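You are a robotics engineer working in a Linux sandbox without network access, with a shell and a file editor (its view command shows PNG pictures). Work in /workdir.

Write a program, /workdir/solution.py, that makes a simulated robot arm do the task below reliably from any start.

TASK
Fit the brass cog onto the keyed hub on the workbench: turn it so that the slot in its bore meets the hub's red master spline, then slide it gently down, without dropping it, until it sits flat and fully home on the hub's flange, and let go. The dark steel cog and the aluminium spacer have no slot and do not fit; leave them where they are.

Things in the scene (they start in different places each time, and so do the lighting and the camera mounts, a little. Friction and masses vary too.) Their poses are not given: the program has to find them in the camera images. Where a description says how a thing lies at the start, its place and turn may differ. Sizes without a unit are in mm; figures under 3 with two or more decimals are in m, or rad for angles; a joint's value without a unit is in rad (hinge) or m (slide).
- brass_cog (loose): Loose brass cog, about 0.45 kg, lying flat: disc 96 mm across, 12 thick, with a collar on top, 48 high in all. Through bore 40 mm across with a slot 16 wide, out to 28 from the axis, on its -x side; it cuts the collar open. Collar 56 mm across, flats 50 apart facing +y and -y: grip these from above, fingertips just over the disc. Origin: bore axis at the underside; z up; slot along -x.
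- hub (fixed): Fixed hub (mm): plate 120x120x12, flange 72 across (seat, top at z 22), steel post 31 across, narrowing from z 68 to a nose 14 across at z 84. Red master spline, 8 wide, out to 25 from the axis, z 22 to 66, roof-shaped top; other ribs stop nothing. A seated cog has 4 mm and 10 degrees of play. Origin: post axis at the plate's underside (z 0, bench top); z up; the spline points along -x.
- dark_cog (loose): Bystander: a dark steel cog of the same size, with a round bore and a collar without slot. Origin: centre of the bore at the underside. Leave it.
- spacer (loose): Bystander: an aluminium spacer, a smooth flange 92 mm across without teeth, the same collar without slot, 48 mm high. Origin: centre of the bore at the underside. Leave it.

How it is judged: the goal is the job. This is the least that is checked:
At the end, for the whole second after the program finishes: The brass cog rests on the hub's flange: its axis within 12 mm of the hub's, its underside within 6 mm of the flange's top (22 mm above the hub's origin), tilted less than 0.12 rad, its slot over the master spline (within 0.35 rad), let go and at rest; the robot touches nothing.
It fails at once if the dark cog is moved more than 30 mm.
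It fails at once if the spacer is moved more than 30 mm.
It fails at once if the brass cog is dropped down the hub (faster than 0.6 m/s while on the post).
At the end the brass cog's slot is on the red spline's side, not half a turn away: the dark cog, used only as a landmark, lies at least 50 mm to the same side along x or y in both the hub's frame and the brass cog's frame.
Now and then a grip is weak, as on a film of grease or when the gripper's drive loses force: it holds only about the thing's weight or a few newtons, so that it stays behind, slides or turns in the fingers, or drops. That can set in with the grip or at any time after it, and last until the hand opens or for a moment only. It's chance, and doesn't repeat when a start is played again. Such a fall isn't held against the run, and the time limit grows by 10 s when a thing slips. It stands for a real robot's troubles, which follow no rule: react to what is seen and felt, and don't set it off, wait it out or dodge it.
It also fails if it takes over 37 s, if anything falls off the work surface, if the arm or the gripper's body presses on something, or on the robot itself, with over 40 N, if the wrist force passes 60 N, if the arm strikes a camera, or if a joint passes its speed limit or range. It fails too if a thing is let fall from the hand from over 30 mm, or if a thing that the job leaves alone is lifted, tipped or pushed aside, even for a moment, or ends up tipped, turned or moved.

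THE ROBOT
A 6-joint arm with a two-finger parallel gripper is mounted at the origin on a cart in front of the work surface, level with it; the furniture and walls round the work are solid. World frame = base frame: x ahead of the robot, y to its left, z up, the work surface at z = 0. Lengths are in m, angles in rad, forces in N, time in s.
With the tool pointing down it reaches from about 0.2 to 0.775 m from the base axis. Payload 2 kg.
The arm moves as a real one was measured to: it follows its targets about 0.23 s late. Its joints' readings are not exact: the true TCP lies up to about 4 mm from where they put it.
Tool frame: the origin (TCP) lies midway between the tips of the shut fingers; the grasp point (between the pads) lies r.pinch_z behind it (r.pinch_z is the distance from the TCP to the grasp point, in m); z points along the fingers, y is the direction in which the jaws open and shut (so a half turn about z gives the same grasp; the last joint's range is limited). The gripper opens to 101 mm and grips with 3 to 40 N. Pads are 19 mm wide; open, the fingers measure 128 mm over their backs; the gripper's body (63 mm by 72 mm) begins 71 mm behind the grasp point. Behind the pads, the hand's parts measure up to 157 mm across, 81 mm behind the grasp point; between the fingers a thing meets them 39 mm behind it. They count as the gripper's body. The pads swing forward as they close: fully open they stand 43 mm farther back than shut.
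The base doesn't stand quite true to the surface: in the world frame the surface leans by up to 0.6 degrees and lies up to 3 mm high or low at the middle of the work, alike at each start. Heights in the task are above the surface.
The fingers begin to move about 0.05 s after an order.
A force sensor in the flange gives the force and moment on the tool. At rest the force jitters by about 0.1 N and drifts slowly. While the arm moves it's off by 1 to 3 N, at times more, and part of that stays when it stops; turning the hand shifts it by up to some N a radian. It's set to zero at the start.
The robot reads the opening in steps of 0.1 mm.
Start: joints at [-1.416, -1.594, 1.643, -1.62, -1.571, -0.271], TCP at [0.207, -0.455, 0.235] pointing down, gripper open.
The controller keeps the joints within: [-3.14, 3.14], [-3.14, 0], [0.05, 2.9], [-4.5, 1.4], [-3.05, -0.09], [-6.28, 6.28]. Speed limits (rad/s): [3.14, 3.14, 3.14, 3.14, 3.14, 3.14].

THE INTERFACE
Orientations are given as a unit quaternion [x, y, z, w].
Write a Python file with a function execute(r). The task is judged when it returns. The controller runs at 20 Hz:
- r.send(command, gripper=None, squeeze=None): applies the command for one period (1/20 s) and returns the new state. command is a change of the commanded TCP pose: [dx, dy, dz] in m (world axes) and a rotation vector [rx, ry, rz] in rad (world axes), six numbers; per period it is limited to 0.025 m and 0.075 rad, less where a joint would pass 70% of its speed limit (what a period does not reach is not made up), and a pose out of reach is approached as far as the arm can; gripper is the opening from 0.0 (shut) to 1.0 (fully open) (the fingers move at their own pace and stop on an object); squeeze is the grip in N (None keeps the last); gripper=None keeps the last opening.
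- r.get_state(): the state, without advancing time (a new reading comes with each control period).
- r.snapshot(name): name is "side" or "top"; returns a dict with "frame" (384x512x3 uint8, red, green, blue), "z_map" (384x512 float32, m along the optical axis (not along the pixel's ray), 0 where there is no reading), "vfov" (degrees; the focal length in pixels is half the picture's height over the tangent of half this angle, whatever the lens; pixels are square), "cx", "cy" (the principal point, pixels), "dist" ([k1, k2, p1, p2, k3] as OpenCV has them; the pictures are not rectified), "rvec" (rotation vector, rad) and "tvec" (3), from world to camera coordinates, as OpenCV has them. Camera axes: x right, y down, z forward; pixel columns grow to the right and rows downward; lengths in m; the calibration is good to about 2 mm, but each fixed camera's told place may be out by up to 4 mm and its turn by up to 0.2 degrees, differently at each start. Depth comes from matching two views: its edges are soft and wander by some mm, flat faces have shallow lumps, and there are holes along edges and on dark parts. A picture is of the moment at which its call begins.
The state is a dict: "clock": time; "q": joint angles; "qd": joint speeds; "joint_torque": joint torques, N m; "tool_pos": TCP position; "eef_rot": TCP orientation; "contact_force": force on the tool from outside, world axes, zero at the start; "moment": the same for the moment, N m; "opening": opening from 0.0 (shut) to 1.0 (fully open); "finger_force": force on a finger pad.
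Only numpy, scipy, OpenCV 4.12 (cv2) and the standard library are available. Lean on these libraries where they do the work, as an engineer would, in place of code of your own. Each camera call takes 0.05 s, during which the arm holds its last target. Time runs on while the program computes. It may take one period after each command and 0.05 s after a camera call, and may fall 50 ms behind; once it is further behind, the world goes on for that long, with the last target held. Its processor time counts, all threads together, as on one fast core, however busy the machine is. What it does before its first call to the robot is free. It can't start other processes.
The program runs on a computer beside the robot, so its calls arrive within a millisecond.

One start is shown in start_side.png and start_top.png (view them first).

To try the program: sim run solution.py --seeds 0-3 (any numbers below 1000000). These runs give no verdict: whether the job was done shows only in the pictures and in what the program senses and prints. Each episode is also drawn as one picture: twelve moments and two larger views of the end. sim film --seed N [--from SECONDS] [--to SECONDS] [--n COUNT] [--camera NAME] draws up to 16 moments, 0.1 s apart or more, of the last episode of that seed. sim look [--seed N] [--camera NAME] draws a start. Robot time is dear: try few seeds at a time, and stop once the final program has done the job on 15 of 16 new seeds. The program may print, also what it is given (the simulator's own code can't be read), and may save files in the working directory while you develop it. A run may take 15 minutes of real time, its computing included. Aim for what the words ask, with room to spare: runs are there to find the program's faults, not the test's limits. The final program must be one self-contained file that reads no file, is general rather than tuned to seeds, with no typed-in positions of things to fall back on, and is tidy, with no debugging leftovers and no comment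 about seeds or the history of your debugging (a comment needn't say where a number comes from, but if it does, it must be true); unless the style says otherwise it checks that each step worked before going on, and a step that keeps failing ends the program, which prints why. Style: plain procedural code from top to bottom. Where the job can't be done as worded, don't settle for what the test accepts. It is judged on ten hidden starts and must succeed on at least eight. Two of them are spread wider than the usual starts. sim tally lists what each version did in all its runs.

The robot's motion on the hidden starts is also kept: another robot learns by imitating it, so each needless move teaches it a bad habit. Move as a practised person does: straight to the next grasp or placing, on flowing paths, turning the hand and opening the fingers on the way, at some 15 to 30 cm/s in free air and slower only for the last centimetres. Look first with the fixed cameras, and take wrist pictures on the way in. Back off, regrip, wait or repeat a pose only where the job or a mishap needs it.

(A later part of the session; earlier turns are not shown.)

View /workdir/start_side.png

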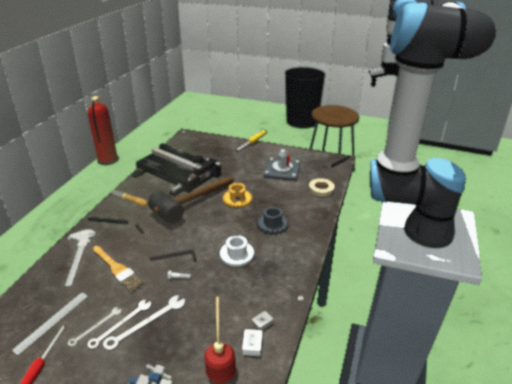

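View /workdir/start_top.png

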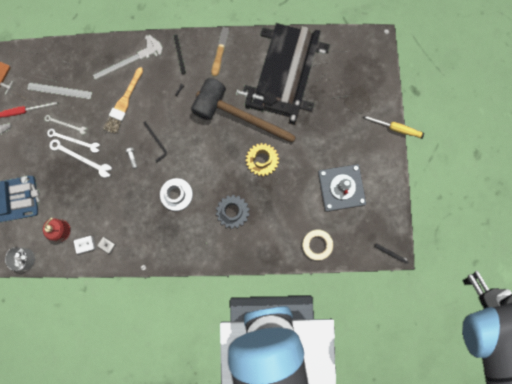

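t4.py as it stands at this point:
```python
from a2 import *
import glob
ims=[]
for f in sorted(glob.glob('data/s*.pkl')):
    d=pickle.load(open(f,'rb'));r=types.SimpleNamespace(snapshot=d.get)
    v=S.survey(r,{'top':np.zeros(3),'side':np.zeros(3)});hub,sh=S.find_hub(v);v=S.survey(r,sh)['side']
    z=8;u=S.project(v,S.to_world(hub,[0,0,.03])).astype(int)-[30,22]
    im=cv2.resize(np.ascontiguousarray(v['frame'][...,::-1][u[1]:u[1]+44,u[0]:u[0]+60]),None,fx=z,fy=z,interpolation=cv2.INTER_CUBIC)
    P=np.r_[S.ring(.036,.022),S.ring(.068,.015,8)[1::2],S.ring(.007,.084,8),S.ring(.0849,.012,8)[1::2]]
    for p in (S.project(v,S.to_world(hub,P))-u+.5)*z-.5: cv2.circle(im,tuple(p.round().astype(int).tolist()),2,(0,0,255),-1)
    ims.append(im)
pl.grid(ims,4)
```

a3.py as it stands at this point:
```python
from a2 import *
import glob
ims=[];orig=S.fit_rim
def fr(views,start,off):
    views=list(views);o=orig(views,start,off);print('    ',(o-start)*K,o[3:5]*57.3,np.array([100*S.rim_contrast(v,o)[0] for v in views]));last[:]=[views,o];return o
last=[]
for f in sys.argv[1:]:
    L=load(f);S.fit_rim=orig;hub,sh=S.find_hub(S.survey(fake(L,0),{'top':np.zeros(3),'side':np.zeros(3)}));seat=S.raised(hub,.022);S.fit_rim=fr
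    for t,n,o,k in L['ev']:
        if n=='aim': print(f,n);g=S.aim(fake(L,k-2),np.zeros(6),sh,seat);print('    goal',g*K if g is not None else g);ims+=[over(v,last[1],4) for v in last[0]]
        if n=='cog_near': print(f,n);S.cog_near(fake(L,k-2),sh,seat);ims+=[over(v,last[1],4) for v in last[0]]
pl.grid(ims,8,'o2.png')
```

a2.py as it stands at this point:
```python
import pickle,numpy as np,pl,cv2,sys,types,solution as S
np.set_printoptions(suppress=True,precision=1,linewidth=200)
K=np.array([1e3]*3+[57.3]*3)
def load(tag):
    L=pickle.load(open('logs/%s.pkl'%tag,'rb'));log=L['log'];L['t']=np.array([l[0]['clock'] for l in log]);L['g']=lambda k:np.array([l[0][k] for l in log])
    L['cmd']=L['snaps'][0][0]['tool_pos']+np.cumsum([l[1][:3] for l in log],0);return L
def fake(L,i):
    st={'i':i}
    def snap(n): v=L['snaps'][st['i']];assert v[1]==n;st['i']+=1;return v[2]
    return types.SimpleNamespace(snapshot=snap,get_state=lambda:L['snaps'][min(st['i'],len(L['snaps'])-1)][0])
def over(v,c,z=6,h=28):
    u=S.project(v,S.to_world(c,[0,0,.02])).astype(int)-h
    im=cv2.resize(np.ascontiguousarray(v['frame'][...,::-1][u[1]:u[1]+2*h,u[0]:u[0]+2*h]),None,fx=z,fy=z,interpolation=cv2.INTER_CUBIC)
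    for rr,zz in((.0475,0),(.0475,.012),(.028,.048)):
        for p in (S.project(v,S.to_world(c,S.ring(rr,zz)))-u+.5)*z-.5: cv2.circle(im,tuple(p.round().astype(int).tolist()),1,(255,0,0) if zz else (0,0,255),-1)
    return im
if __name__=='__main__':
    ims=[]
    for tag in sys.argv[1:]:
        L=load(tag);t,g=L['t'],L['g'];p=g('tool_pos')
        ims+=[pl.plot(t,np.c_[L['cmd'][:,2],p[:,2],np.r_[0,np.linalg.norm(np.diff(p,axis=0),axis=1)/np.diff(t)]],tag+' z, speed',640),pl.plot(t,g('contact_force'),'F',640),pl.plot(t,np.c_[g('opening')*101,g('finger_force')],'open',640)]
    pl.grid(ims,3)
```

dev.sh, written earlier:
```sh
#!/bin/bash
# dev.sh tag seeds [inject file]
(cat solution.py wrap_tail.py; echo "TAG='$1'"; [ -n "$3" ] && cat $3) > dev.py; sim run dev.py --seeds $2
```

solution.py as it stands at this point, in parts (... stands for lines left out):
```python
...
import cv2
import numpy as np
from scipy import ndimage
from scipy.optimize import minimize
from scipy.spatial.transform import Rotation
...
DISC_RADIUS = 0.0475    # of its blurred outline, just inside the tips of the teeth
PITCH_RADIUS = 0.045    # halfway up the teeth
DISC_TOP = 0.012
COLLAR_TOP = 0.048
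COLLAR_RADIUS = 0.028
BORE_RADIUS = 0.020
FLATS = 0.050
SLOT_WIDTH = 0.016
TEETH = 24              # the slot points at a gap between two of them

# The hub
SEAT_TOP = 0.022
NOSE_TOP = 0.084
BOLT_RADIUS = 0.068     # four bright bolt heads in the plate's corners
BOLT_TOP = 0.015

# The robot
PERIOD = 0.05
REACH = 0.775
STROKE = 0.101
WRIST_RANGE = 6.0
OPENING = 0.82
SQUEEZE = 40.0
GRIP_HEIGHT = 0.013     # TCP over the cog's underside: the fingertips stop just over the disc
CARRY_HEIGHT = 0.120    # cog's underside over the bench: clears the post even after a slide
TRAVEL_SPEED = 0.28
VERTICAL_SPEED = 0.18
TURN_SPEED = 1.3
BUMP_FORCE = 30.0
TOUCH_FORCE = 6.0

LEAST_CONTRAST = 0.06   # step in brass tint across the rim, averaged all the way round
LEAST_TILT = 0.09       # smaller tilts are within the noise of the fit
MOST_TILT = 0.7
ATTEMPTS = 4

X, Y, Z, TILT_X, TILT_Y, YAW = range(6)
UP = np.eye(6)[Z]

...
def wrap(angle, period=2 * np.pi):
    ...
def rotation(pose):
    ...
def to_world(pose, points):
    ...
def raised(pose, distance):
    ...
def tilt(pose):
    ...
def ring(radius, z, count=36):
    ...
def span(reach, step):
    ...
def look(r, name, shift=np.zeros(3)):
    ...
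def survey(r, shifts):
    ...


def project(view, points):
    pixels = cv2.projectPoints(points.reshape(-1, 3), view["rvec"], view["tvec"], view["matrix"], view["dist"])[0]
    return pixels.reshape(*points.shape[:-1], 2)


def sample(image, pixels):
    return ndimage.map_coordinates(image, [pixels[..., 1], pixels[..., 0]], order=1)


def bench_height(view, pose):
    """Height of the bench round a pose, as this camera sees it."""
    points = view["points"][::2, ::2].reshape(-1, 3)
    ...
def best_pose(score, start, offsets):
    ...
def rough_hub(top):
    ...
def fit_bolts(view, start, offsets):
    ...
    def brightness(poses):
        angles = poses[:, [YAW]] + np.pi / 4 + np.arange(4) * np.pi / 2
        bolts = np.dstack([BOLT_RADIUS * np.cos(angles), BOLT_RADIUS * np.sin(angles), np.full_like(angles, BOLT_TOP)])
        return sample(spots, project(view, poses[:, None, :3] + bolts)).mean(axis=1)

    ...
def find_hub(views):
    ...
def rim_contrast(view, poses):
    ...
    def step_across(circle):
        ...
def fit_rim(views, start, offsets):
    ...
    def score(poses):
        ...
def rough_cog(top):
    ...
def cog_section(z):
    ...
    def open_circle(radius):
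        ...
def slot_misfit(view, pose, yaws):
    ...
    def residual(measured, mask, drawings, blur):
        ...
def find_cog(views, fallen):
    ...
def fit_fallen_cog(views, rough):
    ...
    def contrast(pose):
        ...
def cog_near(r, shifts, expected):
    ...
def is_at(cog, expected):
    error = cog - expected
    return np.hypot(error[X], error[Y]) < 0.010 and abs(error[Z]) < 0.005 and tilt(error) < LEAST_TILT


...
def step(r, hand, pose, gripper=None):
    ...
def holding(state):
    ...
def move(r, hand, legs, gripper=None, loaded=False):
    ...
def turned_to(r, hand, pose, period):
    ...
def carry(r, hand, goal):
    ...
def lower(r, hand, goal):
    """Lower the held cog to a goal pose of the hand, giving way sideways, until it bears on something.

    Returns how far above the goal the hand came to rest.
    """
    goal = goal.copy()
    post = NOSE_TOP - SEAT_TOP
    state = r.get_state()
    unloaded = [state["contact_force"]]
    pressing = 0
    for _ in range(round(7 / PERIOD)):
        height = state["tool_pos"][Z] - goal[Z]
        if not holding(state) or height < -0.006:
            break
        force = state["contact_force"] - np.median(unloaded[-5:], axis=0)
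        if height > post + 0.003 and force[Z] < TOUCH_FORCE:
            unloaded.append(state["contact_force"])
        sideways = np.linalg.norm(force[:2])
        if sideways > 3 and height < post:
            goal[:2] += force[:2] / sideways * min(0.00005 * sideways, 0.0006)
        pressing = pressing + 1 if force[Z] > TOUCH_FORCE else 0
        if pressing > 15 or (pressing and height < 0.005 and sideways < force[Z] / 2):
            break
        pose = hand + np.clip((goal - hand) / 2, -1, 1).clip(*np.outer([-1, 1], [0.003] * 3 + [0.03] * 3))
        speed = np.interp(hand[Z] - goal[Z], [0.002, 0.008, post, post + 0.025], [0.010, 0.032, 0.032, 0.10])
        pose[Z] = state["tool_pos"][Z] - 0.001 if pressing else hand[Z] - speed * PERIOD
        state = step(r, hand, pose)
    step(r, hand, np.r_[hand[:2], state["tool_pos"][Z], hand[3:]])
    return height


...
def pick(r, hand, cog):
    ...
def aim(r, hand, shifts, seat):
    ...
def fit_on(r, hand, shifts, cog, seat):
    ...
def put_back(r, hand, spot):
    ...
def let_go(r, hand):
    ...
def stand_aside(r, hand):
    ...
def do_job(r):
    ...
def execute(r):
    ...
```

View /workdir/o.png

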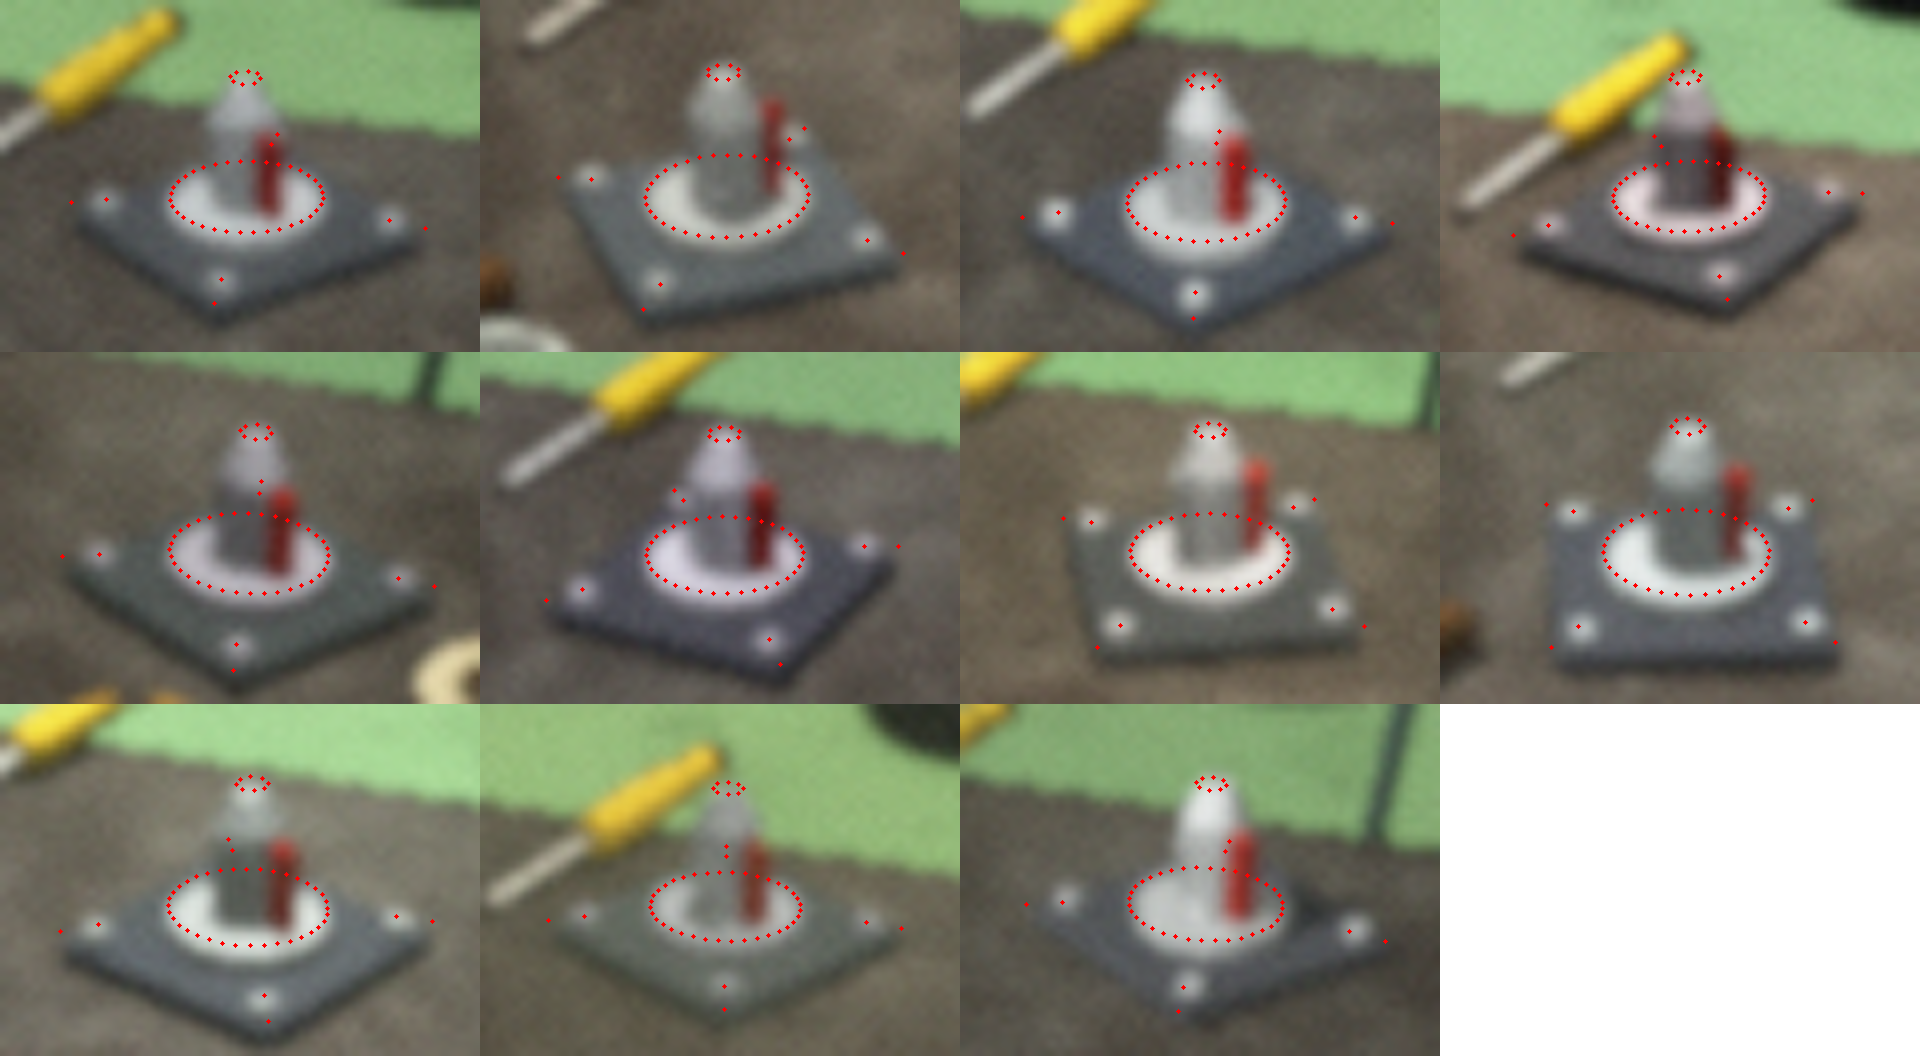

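```bash
cd /workdir; python3 - <<'E'
s=open('solution.py').read()
s=s.replace('''def sample(image, pixels):
    return ndimage.map_coordinates(image, [pixels[..., 1], pixels[..., 0]], order=1)''','''def sample(image, pixels, order=1):
    return ndimage.map_coordinates(image, [pixels[..., 1], pixels[..., 0]], order=order, prefilter=False)''')
s=s.replace('''        return sample(spots, project(view, poses[:, None, :3] + bolts)).mean(axis=1)
''','''        to_eye = view["eye"] - start[:3]
        behind_post = bolts @ to_eye < -0.7 * BOLT_RADIUS * np.linalg.norm(to_eye)
        return (sample(spots, project(view, poses[:, None, :3] + bolts), order=3) * ~behind_post).sum(axis=1)
''')
open('solution.py','w').write(s)
E
python3 t4.py; python3 a3.py a_491326 a_505057 a_503765 a_497367
```

View /workdir/o.png

```text
a_491326 aim
     [-3.  -2.7 -2.9  0.   0.   0. ] [0. 0.] [ 2.2 18.7]
     [-0.7  0.7 -0.   4.1  1.2  0. ] [4.1 1.2] [ 2.2 19.9]
    goal [ 550.6 -214.9   40.8    0.     0.     0. ]
a_491326 cog_near
     [ 1.9  0.  -3.   0.   0.   0. ] [0. 0.] [ 3.  18.8]
     [-0.   0.1  0.1  0.1  1.9  0. ] [0.1 1.9] [ 3.  18.9]
a_505057 aim
     [-8.  -6.4 -2.3  0.   0.   0. ] [0. 0.] [ 3.3 17.8]
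     [-0.2  0.2 -0.4  3.1  1.1  0. ] [3.1 1.1] [ 3.3 18.8]
    goal [ 542.5 -207.3   43.6    0.     0.     0. ]
a_505057 cog_near
     [ 0.6 -1.6 -3.   0.   0.   0. ] [0. 0.] [ 3.5 16.7]
     [ 0.9 -0.2 -0.2  1.9 -1.1  0. ] [ 1.9 -1.1] [ 3.5 17.3]
a_503765 aim
     [1.7 3.6 0.2 0.  0.  0. ] [0. 0.] [ 1. 16.]
     [ 0.4  0.3  1.  -0.9 -1.8  0. ] [-0.9 -1.8] [ 1.  16.4]
    goal [ 591.  -133.8   36.2    0.     0.     0. ]
a_503765 cog_near
     [ 1.3 -0.5  0.5  0.   0.   0. ] [0. 0.] [ 0.4 20. ]
     [ 0.3  0.2 -0.4  2.3  0.4  0. ] [2.3 0.4] [ 0.4 21. ]
a_497367 aim
     [-0.7  0.3 -2.7  0.   0.   0. ] [0. 0.] [ 2.3 16.5]
     [ 0.2  0.1  0.4  0.4 -3.3  0. ] [ 0.4 -3.3] [ 2.3 17.3]
    goal [ 611.8 -282.4   39.7    0.     0.     0. ]
a_497367 cog_near
     [ 0.5 -0.8 -2.   0.   0.   0. ] [0. 0.] [ 4.3 12.6]
     [ 0.4  0.2 -0.2  0.3 -1.3  0. ] [ 0.3 -1.3] [ 4.3 12.8]
```

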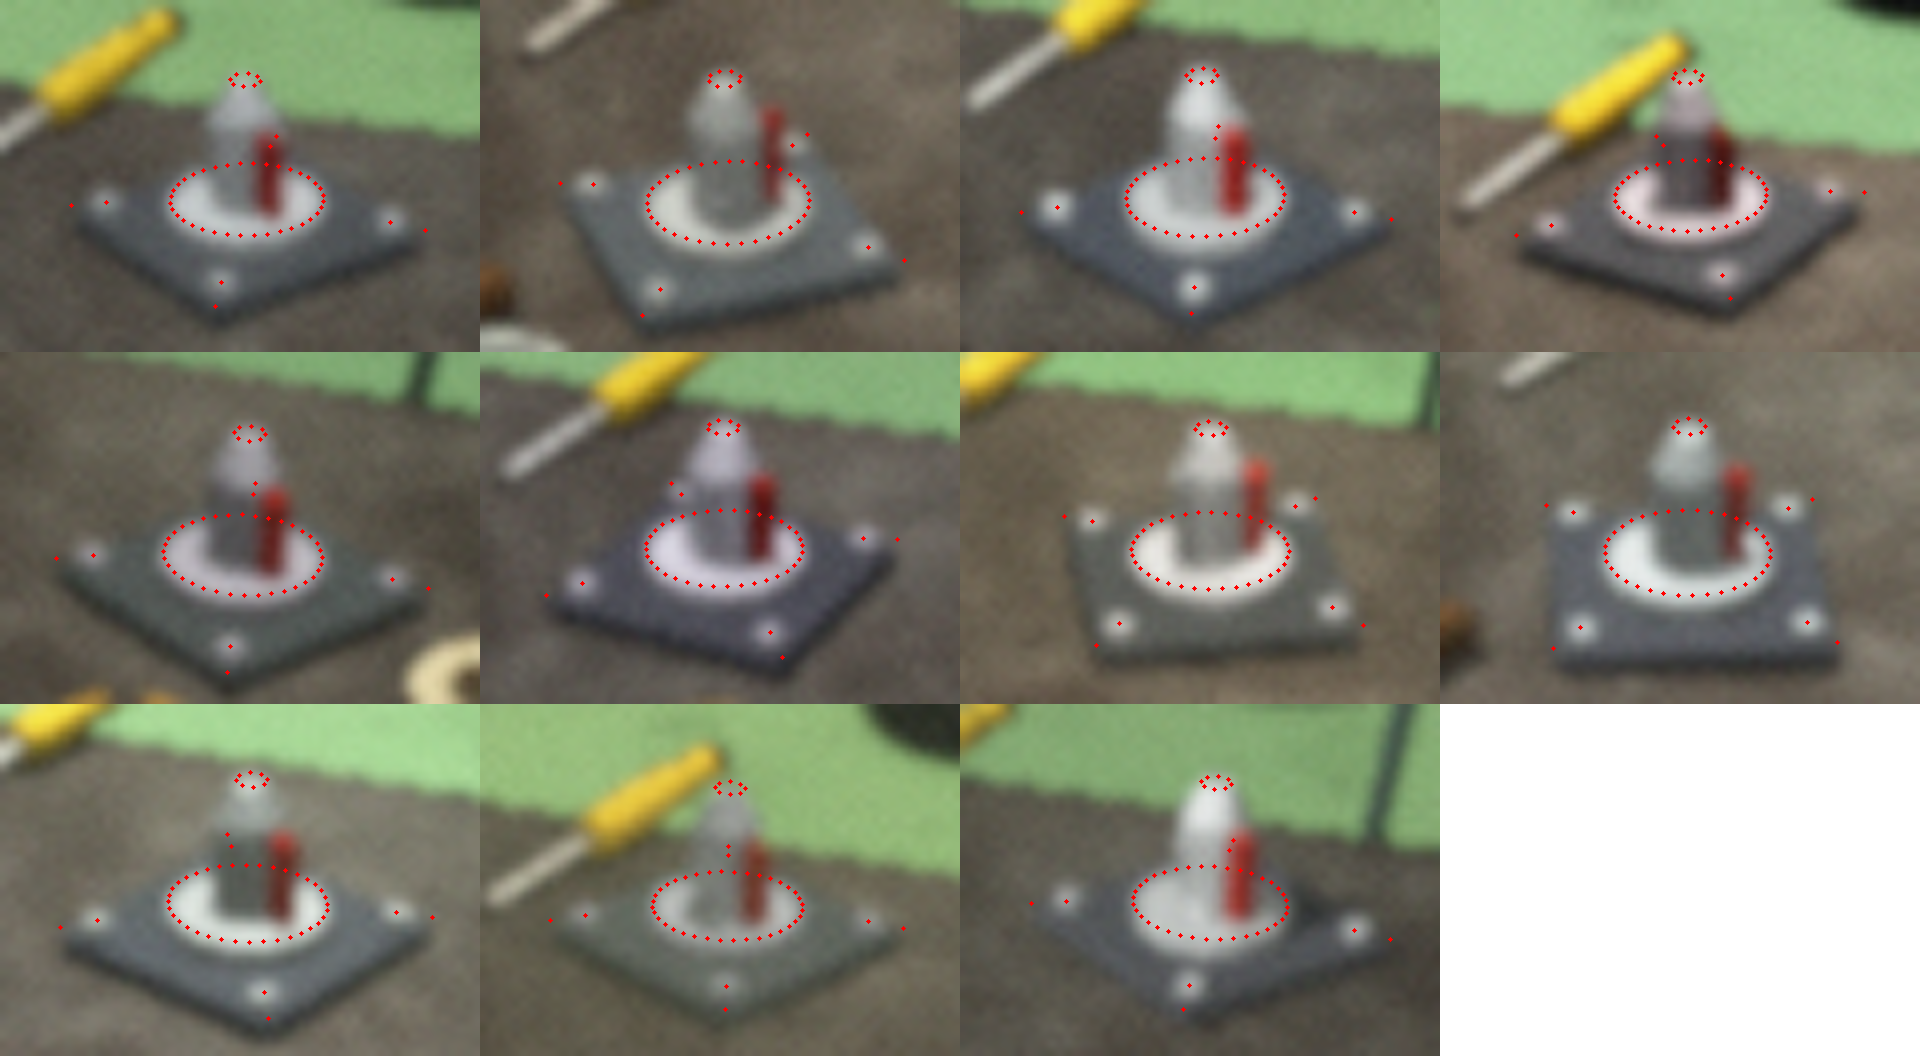

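```bash
cd /workdir; sed -i 's/^BOLT_TOP = 0.015/BOLT_TOP = 0.016/; s/^LEAST_TILT = 0.09 /LEAST_TILT = 0.11 /; s/abs(error\[Z\]) < 0.005/abs(error[Z]) < 0.007/; s/height < -0.006/height < -0.007/' solution.py
cat > inj_aim.py <<'E'
_aim=aim
def aim(r,hand,shifts,seat):
    g=_aim(r,hand,shifts,seat);a=seat[0]*3000
    if hand[2]>.1: g[:2]+=.009*np.array([np.cos(a),np.sin(a)]);print('aim error',9*np.cos(a),9*np.sin(a))
    return g
E
cat > inj_drop.py <<'E'
def inject(s,c,g,q,mem):
    if 'fit' not in mem and mem.get('in')=='carry': mem['fit']=s['tool_pos'].copy();mem['frac']=FR[int(mem['find_hub_out'][0][0]*1e3)%len(FR)]
    if 'fit' in mem and 't0' not in mem:
        hub=mem['find_hub_out'][0];u=1-np.linalg.norm(s['tool_pos'][:2]-hub[:2])/np.linalg.norm(mem['fit'][:2]-hub[:2])
        if (u>mem['frac'] if mem['frac']>0 else s['tool_pos'][2]>mem['fit'][2]-mem['frac']): mem['t0']=s['clock'];print('DROP',mem['frac'],s['clock'],s['tool_pos']*1e3)
    if 't0' in mem and not mem.get('done'):
        if s['clock']-mem['t0']<(.12 if mem['frac']>0 else .3): g=.52
        elif g is None: g=0.;mem['done']=1
    return c,g,q
E
./dev.sh b 11-13 inj_aim.py; (cat inj_drop.py; echo "FR=[-.001]")>i.py; ./dev.sh c 14 i.py; (cat inj_drop.py; echo "FR=[.3,.55,.7]")>i.py; ./dev.sh d 15-17 i.py
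```

```text
seed 11: ran (13.21 s, 0.11 s of it while the program computed)
  peaks (forces smoothed over 0.04 s; joint_speed as a share of its limit): {'wrist_N': 17.77, 'joint_speed': 0.32}
  printed:
    0.15 find_hub [ 509.7 -270.2    3.5    0.     0.   -37.7] [15.2 -1.9 -2. ]
    0.21 find_cog [547.7 235.    0.9   0.    0.  272.4] 
    4.41 pick None 49.3 mm 42 N
    7.41 carry None 
    aim error -4.912105526994697 7.541300901811845
    7.51 aim [ 507.8 -263.7   37.8    0.     0.   -37.7] [-1.8  6.6 12.3]
    10.71 lower 6.9 shift [ 1.9 -4.8]
    10.81 aim [ 512.8 -269.6   42.6    0.     0.   -37.7] [ 3.2  0.6 17.1]
    11.91 cog_near [ 508.3 -269.9   25.5    0.     0.   -37.7] 
    Done: the brass cog is seated on the hub.
    log b_515274
seed 12: ran (35.18 s, 0.78 s of it while the program computed)
  peaks (forces smoothed over 0.04 s; joint_speed as a share of its limit): {'wrist_N': 14.95, 'joint_speed': 0.32}
  printed:
    0.15 find_hub [ 590.5 -168.9    4.3    0.     0.   -25.8] [ 3.6 -4.5 -2.5]
    0.21 find_cog [562.6 160.6   2.6   0.    0.  110.1] 
    4.21 pick None 49.3 mm 42 N
    7.21 carry None 
    aim error 8.799893183827644 -1.8872943472664192
    7.31 aim [ 601.7 -170.3   38.8   -2.4    6.  -205.8] [11.1 -1.4 12.5]
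    9.51 lower 41.1 shift [-3.5 -0.8]
    9.61 aim [ 592.5 -167.3   41.2   -4.1   -1.  -205.8] [ 2.   1.6 14.9]
    10.51 carry None 
    aim error 8.799893183827644 -1.8872943472664192
    10.61 aim [ 599.3 -170.8   39.1    0.     0.  -205.8] [ 8.7 -1.8 12.9]
    12.66 lower 42.0 shift [-1.4 -0.3]
    12.76 aim [ 594.1 -168.9   40.5   -6.3   -0.4 -205.8] [ 3.6  0.  14.2]
    14.76 carry None 
    17.66 lower 2.7 shift [0. 0.]
    17.66 put_back None 
    Mishap: the cog does not go down the post
    20.66 stand_aside None 
    21.43 find_cog [560.5 160.2   2.8   0.    0.  334.3] 
    23.98 pick None 49.3 mm 42 N
    26.33 carry None 
    aim error 8.799893183827644 -1.8872943472664192
    26.43 aim [ 598.9 -170.3   39.1    0.     0.  -205.8] [ 8.4 -1.3 12.8]
    28.43 lower 43.0 shift [-2.6 -0.9]
    28.53 aim [ 592.  -169.    39.8    0.     0.  -205.8] [ 1.4 -0.  13.5]
    29.38 carry None 
    aim error 8.799893183827644 -1.8872943472664192
    29.48 aim [ 598.  -169.8   39.8    0.     0.  -205.8] [ 7.5 -0.9 13.6]
    32.78 lower 1.7 shift [-2.1  0.7]
    33.88 cog_near [ 594.1 -167.9   26.3    0.     0.   -25.8] 
    Done: the brass cog is seated on the hub.
    log b_503099
seed 13: ran (12.35 s, 0.1 s of it while the program computed)
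  peaks (forces smoothed over 0.04 s; joint_speed as a share of its limit): {'wrist_N': 12.2, 'joint_speed': 0.39}
  printed:
    0.10 find_hub [ 584.5 -265.5    5.9    0.     0.   -18.9] [-5.8  2.7  2.7]
    0.20 find_cog [558.   97.    4.    0.    0.   38.4] 
    4.00 pick None 49.3 mm 42 N
    6.45 carry None 
    aim error 8.448464218131232 3.102168975887073
    6.55 aim [ 593.3 -262.1   43.2    0.     0.  -199. ] [ 8.8  3.4 15.2]
    9.95 lower -1.1 shift [-4.7 -2.2]
    11.05 cog_near [ 588.8 -265.2   27.9    0.     0.   -18.9] 
    Done: the brass cog is seated on the hub.
    log b_486815
seed 11 drawn, picture: /workdir/pics/film_20_11.png
seed 12 drawn, picture: /workdir/pics/film_20_12.png
seed 13 drawn, picture: /workdir/pics/film_20_13.png
3 run
seed 14: ran (14.48 s, 0.08 s of it while the program computed)
  peaks (forces smoothed over 0.04 s; joint_speed as a share of its limit): {'wrist_N': 14.4, 'joint_speed': 0.28}
  printed:
    0.10 find_hub [ 518.8 -186.5    1.5    0.     0.    29. ] [ 5.8 -8.8 -1.7]
    0.18 find_cog [539.7 150.3  -0.1   0.    0.   87.9] 
    4.08 pick None 49.4 mm 42 N
    DROP -0.001 4.4333 [539.1 150.3  15.8]
    4.93 carry the cog slipped out of the fingers 
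    Mishap: the cog slipped out of the fingers
    5.28 cog_near [538.1 149.7  -0.1   0.    0.   87.9] 
    6.73 pick None 49.4 mm 42 N
    9.13 carry None 
    9.23 aim [ 520.3 -186.7   37.6    0.     0.  -151. ] [ 1.5 -0.3 14. ]
    12.08 lower 0.7 shift [-0.  0.]
    13.18 cog_near [ 519.4 -185.9   23.5    0.     0.    29. ] 
    Done: the brass cog is seated on the hub.
    log c_512893
seed 14 drawn, picture: /workdir/pics/film_21_14.png
1 run
seed 15: ran (19.28 s, 0.83 s of it while the program computed)
  peaks (forces smoothed over 0.04 s; joint_speed as a share of its limit): {'wrist_N': 21.36, 'joint_speed': 0.3}
  printed:
    0.16 find_hub [ 619.6 -195.7    3.3    0.     0.   -36.5] [-2.6 -1.9 -1.8]
    0.22 find_cog [609.3 202.4   1.2   0.    0.   91. ] 
    4.42 pick None 49.3 mm 42 N
    DROP 0.55 6.5167 [615.6 -22.6 132.5]
    6.82 carry the cog slipped out of the fingers 
    Mishap: the cog slipped out of the fingers
    8.87 stand_aside None 
    9.68 find_cog [605.  -72.2   2.9   0.    0.  351.2] 
    12.43 pick the fingers did not close square on the flats 54.8 mm 35 N
    Mishap: the fingers did not close square on the flats
    13.48 cog_near [603.1 -73.1   2.9   0.    0.  351.2] 
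    14.68 pick the fingers did not close square on the flats 54.2 mm 34 N
    Mishap: the fingers did not close square on the flats
    15.73 cog_near [603.5 -73.2   2.9   0.    0.  351.2] 
    16.93 pick the fingers did not close square on the flats 54.1 mm 34 N
    Mishap: the fingers did not close square on the flats
    17.98 cog_near [605.2 -73.3   2.9   0.    0.  351.2] 
    Stopped: the fingers did not close square on the flats (after 4 attempts)
    log d_499057
seed 16: ran (9.82 s, 0.82 s of it while the program computed)
  peaks (forces smoothed over 0.04 s; joint_speed as a share of its limit): {'wrist_N': 14.79, 'joint_speed': 0.24}
  printed:
    0.16 find_hub [ 518.1 -175.9    4.4    0.     0.   -12.3] [ 4.  -2.7 -0. ]
    0.22 find_cog [417.3  61.2   2.7   0.    0.    1.7] 
    3.67 pick None 49.4 mm 39 N
    DROP 0.7 5.4667 [ 492.  -111.5  133.2]
    5.77 carry the cog slipped out of the fingers 
    Mishap: the cog slipped out of the fingers
    6.12 cog_near None 
    7.72 stand_aside None 
    Stopped: the cog has fallen over, and its collar cannot be gripped from above
    log d_492695
seed 17: ran (26.22 s, 0.82 s of it while the program computed)
  peaks (forces smoothed over 0.04 s; joint_speed as a share of its limit): {'wrist_N': 12.95, 'joint_speed': 0.25}
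  printed:
    0.16 find_hub [ 499.  -287.4    1.9    0.     0.   -10.6] [ 2.7 -9.   7.8]
    0.22 find_cog [493.2 284.9  -1.4   0.    0.  354.6] 
    4.47 pick None 49.4 mm 42 N
    5.12 carry the cog slipped out of the fingers 
    Mishap: the cog slipped out of the fingers
    6.32 cog_near [494.3 278.5  -1.4   0.    0.  354.6] 
    7.87 pick None 49.4 mm 42 N
    8.52 carry the cog slipped out of the fingers 
    Mishap: the cog slipped out of the fingers
    9.72 cog_near [494.  272.2  -1.4   0.    0.  354.6] 
    11.27 pick None 49.4 mm 42 N
    DROP 0.3 13.0167 [496.6 102.7 132.6]
    13.32 carry the cog slipped out of the fingers 
    Mishap: the cog slipped out of the fingers
    15.12 stand_aside None 
    15.93 find_cog [509.2  12.6  -0.2   0.    0.  341.3] 
    18.52 pick None 49.4 mm 41 N
    20.77 carry None 
    20.88 aim [ 500.7 -283.    37.8    0.     0.   -10.6] [ 1.7  4.4 13.8]
    23.82 lower -0.3 shift [-0. -0.]
    24.93 cog_near [ 500.8 -287.8   23.9    0.     0.   -10.6] 
    Done: the brass cog is seated on the hub.
    log d_485561
seed 15 drawn, picture: /workdir/pics/film_24_15.png
seed 16 drawn, picture: /workdir/pics/film_24_16.png
seed 17 drawn, picture: /workdir/pics/film_24_17.png
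3 run
```

```bash
cd /workdir; python3 a2.py b_515274 b_503099 d_485561; cat > a4.py <<'E'
from a2 import *
L=load(sys.argv[1]);np.set_printoptions(precision=2)
for i,t in enumerate(L['t']):
    s=L['log'][i][0]
    if float(sys.argv[2])<t<float(sys.argv[3]): print('%.2f'%t,L['cmd'][i]*1e3,s['tool_pos']*1e3,s['contact_force'],s['moment'],'%.1f %.1f'%(s['opening']*101,s['finger_force']))
E
python3 a4.py d_485561 4.3 5.3;echo; python3 a4.py d_485561 7.8 8.6; echo; python3 a4.py b_503099 7.8 9.6
python3 - <<'E'
from a2 import *
ims=[]
for tag in('d_499057','d_492695','d_485561'):
    L=load(tag);hub,sh=S.find_hub(S.survey(fake(L,0),{'top':np.zeros(3),'side':np.zeros(3)}))
    k=[i for i,x in enumerate(L['snaps']) if x[0]['tool_pos'][2]>.17 and i>1][0];v=S.survey(fake(L,k),sh);c=S.rough_cog(v['top'])
    try: c=S.find_cog(v,True)
    except RuntimeError: pass
    ims+=[over(x,c,5,36) for x in v.values()]
pl.grid(ims,4,'o2.png')
E
```

View /workdir/o.png

View /workdir/o2.png

```text
4.32 [493.24 284.88  11.64] [493.21 284.83  12.88] [-0.72 -0.55 -0.13] [ 0.03 -0.04 -0.02] 58.8 0.0
4.37 [493.24 284.88  11.64] [493.29 285.02  12.55] [-0.43  1.55  1.45] [ 0.6  -0.11 -0.02] 52.4 0.5
4.42 [493.24 284.88  11.64] [493.61 284.98  12.62] [-3.84 -1.38 14.25] [-0.26  0.98 -0.03] 49.4 42.2
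4.47 [493.24 284.88  11.64] [493.66 284.99  12.59] [-3.29 -1.42 11.08] [-0.32  0.73 -0.02] 49.4 41.9
4.52 [493.24 284.88  11.74] [493.71 285.    12.58] [-3.53 -1.51 12.26] [-0.36  0.72 -0.04] 49.4 42.0
4.57 [493.24 284.88  12.22] [493.75 285.01  12.57] [-3.46 -1.72 12.11] [-0.38  0.75 -0.02] 49.4 42.0
4.62 [493.24 284.88  13.44] [493.66 285.    12.38] [-0.75 -0.47  2.54] [-0.   -0.16 -0.01] 49.7 21.1
4.67 [493.24 284.88  15.79] [493.41 284.92  12.2 ] [-0.55 -0.74  0.42] [-0.02 -0.26 -0.01] 49.8 11.8
4.72 [493.24 284.88  19.54] [493.23 284.86  12.43] [-0.47 -0.51 -0.63] [ 0.05 -0.12 -0.01] 50.0 10.7
4.77 [493.24 284.88  24.79] [493.12 284.86  13.28] [-0.75 -0.47 -1.14] [ 0.09 -0.06 -0.01] 50.0 10.3
4.82 [493.24 284.88  31.44] [493.07 284.85  14.95] [-1.18 -0.9  -1.29] [ 0.1  -0.05 -0.02] 50.0 9.7
4.87 [493.24 284.88  39.22] [493.05 284.85  17.59] [ 0.08 -0.25 -1.2 ] [ 0.11 -0.07 -0.03] 50.0 8.9
4.92 [493.24 284.88  47.74] [493.07 284.86  21.35] [ 0.22  0.97 -1.31] [ 0.1  -0.06 -0.03] 49.8 9.8
4.97 [493.24 284.88  56.64] [493.12 284.87  26.22] [-0.79  0.38 -1.87] [ 0.08 -0.06 -0.02] 49.8 10.3
5.02 [493.24 284.88  65.64] [493.19 284.88  32.13] [-0.36 -0.51 -1.89] [ 0.06 -0.06 -0.02] 49.7 10.4
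5.07 [493.24 284.88  74.64] [493.3  284.9   38.94] [-0.22 -1.17 -1.01] [ 0.   -0.05 -0.02] 49.4 10.4
5.12 [493.24 284.88  83.64] [493.44 284.91  46.45] [-1.35 -1.34 -0.38] [ 0.07 -0.03 -0.02] 44.3 0.0
5.17 [493.24 284.88  83.64] [493.57 284.97  54.47] [-1.81 -2.44  0.16] [ 0.03 -0.03 -0.02] 34.9 0.0
5.22 [493.24 284.88  83.64] [493.74 285.03  62.35] [-1.35 -1.53  1.84] [ 0.06 -0.05 -0.02] 39.9 0.0
5.27 [493.24 284.88  83.64] [493.85 285.07  68.86] [-0.99 -0.74  0.99] [ 0.04 -0.06 -0.03] 46.3 0.0

7.82 [494.28 278.45  11.64] [494.65 278.57  12.59] [-4.26 -1.   13.42] [-0.27  0.96 -0.05] 49.4 42.3
7.87 [494.28 278.45  11.64] [494.67 278.57  12.54] [-4.11 -1.41 11.03] [-0.33  0.77 -0.05] 49.4 42.0
7.92 [494.28 278.45  11.74] [494.73 278.58  12.54] [-3.79 -1.22 11.21] [-0.34  0.71 -0.04] 49.4 42.1
7.97 [494.28 278.45  12.22] [494.77 278.59  12.53] [-3.46 -1.17 11.87] [-0.36  0.71 -0.03] 49.4 42.1
8.02 [494.28 278.45  13.44] [494.73 278.59  12.38] [-0.32 -0.45  4.06] [ 0.04 -0.3  -0.02] 49.4 40.8
8.07 [494.28 278.45  15.79] [494.57 278.53  12.3 ] [-0.35 -0.65  1.53] [-0.01 -0.3  -0.03] 49.6 28.3
8.12 [494.28 278.45  19.54] [494.32 278.43  12.47] [-0.84 -0.73 -1.62] [-0.1  -0.16 -0.02] 49.7 27.0
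8.17 [494.28 278.45  24.79] [494.11 278.38  13.22] [-0.67 -0.9  -2.41] [ 0.02 -0.1  -0.02] 49.7 26.1
8.22 [494.28 278.45  31.44] [494.04 278.38  14.86] [-1.11 -0.54 -2.14] [ 0.06 -0.06 -0.03] 49.7 24.6
8.27 [494.28 278.45  39.22] [494.02 278.39  17.5 ] [-0.93 -0.35 -1.99] [ 0.08 -0.04 -0.01] 49.6 22.4
8.32 [494.28 278.45  47.74] [494.04 278.4   21.26] [-1.4  -0.41 -2.61] [ 0.1  -0.08 -0.04] 49.6 24.8
8.37 [494.28 278.45  56.64] [494.08 278.41  26.12] [-0.56 -1.22 -2.98] [ 0.07 -0.07 -0.02] 49.3 26.1
8.42 [494.28 278.45  65.64] [494.17 278.42  32.04] [-1.52 -1.97 -5.52] [ 0.04 -0.07 -0.03] 49.1 26.3
8.47 [494.28 278.45  74.64] [494.27 278.44  38.84] [-2.17 -0.17 -3.29] [-0.03 -0.05 -0.03] 48.6 26.2
8.52 [494.28 278.45  83.64] [494.44 278.46  46.38] [-0.98 -0.76 -1.01] [ 0.06 -0.03 -0.02] 43.4 0.0
8.57 [494.28 278.45  83.64] [494.61 278.54  54.44] [-0.84 -1.5  -0.77] [ 0.05 -0.05 -0.03] 34.0 0.0

7.81 [ 601.64 -170.32   99.59] [ 599.98 -169.93  109.48] [ 1.52  2.07 -5.77] [ 0.06 -0.35  0.01] 49.3 41.0
7.86 [ 601.65 -170.32   97.99] [ 600.44 -169.99  106.91] [ 1.59  0.88 -5.4 ] [ 0.07 -0.33  0.  ] 49.3 41.0
7.91 [ 601.66 -170.32   96.39] [ 600.73 -170.02  104.5 ] [ 1.41  0.97 -5.64] [ 0.07 -0.35  0.01] 49.3 41.0
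7.96 [ 601.66 -170.32   94.79] [ 600.94 -170.05  102.34] [ 0.75  1.24 -5.58] [ 0.08 -0.34  0.01] 49.3 41.0
8.01 [ 601.66 -170.32   93.19] [ 601.08 -170.07  100.37] [ 1.66  0.92 -5.73] [ 0.08 -0.32 -0.01] 49.3 41.0
8.06 [ 601.66 -170.32   91.59] [ 601.18 -170.09   98.53] [ 0.86  0.85 -5.69] [ 0.07 -0.33  0.  ] 49.3 41.0
8.11 [ 601.66 -170.32   89.99] [ 601.25 -170.1    96.77] [ 0.84  1.18 -5.68] [ 0.08 -0.34  0.01] 49.3 41.0
8.16 [ 601.66 -170.32   88.39] [ 601.29 -170.11   95.06] [ 0.71  1.37 -6.09] [ 0.09 -0.34  0.  ] 49.3 41.0
8.21 [ 601.66 -170.32   86.79] [ 601.31 -170.12   93.41] [ 1.37  1.83 -5.95] [ 0.08 -0.34  0.01] 49.3 41.0
8.26 [ 601.66 -170.32   85.19] [ 601.33 -170.12   91.76] [ 1.65  0.76 -5.7 ] [ 0.07 -0.34  0.01] 49.3 41.0
8.31 [ 601.66 -170.32   83.59] [ 601.34 -170.13   90.13] [ 1.36  0.73 -5.53] [ 0.08 -0.35  0.01] 49.3 41.0
8.36 [ 601.66 -170.32   81.99] [ 601.35 -170.12   88.52] [ 1.15  0.92 -5.7 ] [ 0.08 -0.36 -0.  ] 49.3 41.0
8.41 [ 601.66 -170.32   80.39] [ 601.27 -170.18   86.92] [-0.92  0.13 -3.12] [-0.24  0.62  0.02] 49.3 41.1
8.46 [ 601.66 -170.32   78.79] [ 600.98 -170.4    85.37] [-4.45 -0.63 -0.94] [-0.68  1.94  0.04] 49.3 41.4
8.51 [ 601.51 -170.36   77.19] [ 600.65 -170.66   83.86] [-7.8  -1.78  1.58] [-1.14  3.29  0.04] 49.3 41.6
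8.56 [ 601.2  -170.45   82.86] [ 600.3  -170.85   82.21] [-9.92 -2.65 -2.54] [-1.32  3.41  0.04] 49.3 41.5
8.61 [ 600.76 -170.59   81.26] [ 600.01 -170.88   80.79] [-8.71 -3.05 -1.  ] [-1.37  3.39  0.07] 49.3 41.6
8.66 [ 600.28 -170.77   79.66] [ 599.92 -170.96   80.58] [-9.36 -2.19 -0.23] [-1.2   3.48  0.03] 49.3 41.6
8.71 [ 599.77 -170.94   78.06] [ 599.87 -170.98   80.54] [-8.23 -1.91  0.79] [-1.03  3.26  0.02] 49.3 41.7
8.76 [ 599.27 -171.1    79.54] [ 599.84 -171.05   80.38] [-6.96 -0.94  4.63] [-0.75  3.18 -0.03] 49.3 42.0
8.81 [ 598.8  -171.23   79.38] [ 599.78 -171.13   80.16] [-5.72  0.02  7.62] [-0.49  2.85 -0.08] 49.3 42.3
8.86 [ 598.39 -171.32   79.16] [ 599.66 -171.18   80.09] [-4.19  0.86  8.01] [-0.23  2.27 -0.09] 49.3 42.4
8.91 [ 598.04 -171.37   79.09] [ 599.53 -171.22   80.06] [-2.2   1.09  8.48] [-0.03  1.64 -0.09] 49.3 42.5
8.96 [ 597.77 -171.4    79.06] [ 599.39 -171.26   80.05] [-0.45  1.49  8.5 ] [ 0.17  1.02 -0.08] 49.3 42.6
9.01 [ 597.63 -171.41   79.05] [ 599.24 -171.29   80.04] [1.48 1.82 8.91] [ 0.32  0.45 -0.09] 49.3 42.6
9.06 [ 597.56 -171.42   79.04] [ 599.1  -171.32   80.03] [3.11 2.65 9.2 ] [ 0.39 -0.02 -0.09] 49.3 42.7
9.11 [ 597.53 -171.42   79.03] [ 598.95 -171.34   80.03] [3.86 2.58 8.94] [ 0.48 -0.32 -0.08] 49.3 42.7
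9.16 [ 597.51 -171.42   79.03] [ 598.8  -171.36   80.01] [4.35 2.52 8.7 ] [ 0.52 -0.43 -0.08] 49.3 42.7
9.21 [ 597.57 -171.39   79.01] [ 598.66 -171.38   80.  ] [4.31 2.78 9.39] [ 0.53 -0.44 -0.09] 49.3 42.7
9.26 [ 597.67 -171.33   79.  ] [ 598.53 -171.4    79.98] [4.49 2.58 9.07] [ 0.53 -0.42 -0.06] 49.3 42.7
9.31 [ 597.79 -171.26   78.98] [ 598.45 -171.4    79.95] [4.71 2.67 9.27] [ 0.5  -0.44 -0.06] 49.3 42.7
9.36 [ 597.93 -171.19   78.95] [ 598.43 -171.4    79.94] [4.57 2.54 9.36] [ 0.47 -0.41 -0.07] 49.3 42.7
9.41 [ 598.08 -171.11   78.94] [ 598.43 -171.37   79.92] [3.95 2.44 9.25] [ 0.44 -0.33 -0.07] 49.3 42.7
9.46 [ 598.15 -171.08   78.92] [ 598.47 -171.31   79.89] [3.8  2.42 9.7 ] [ 0.43 -0.23 -0.05] 49.3 42.7
9.51 [ 598.15 -171.08   79.89] [ 598.51 -171.3    79.88] [3.53 1.88 9.77] [ 0.42 -0.1  -0.05] 49.3 42.7
```

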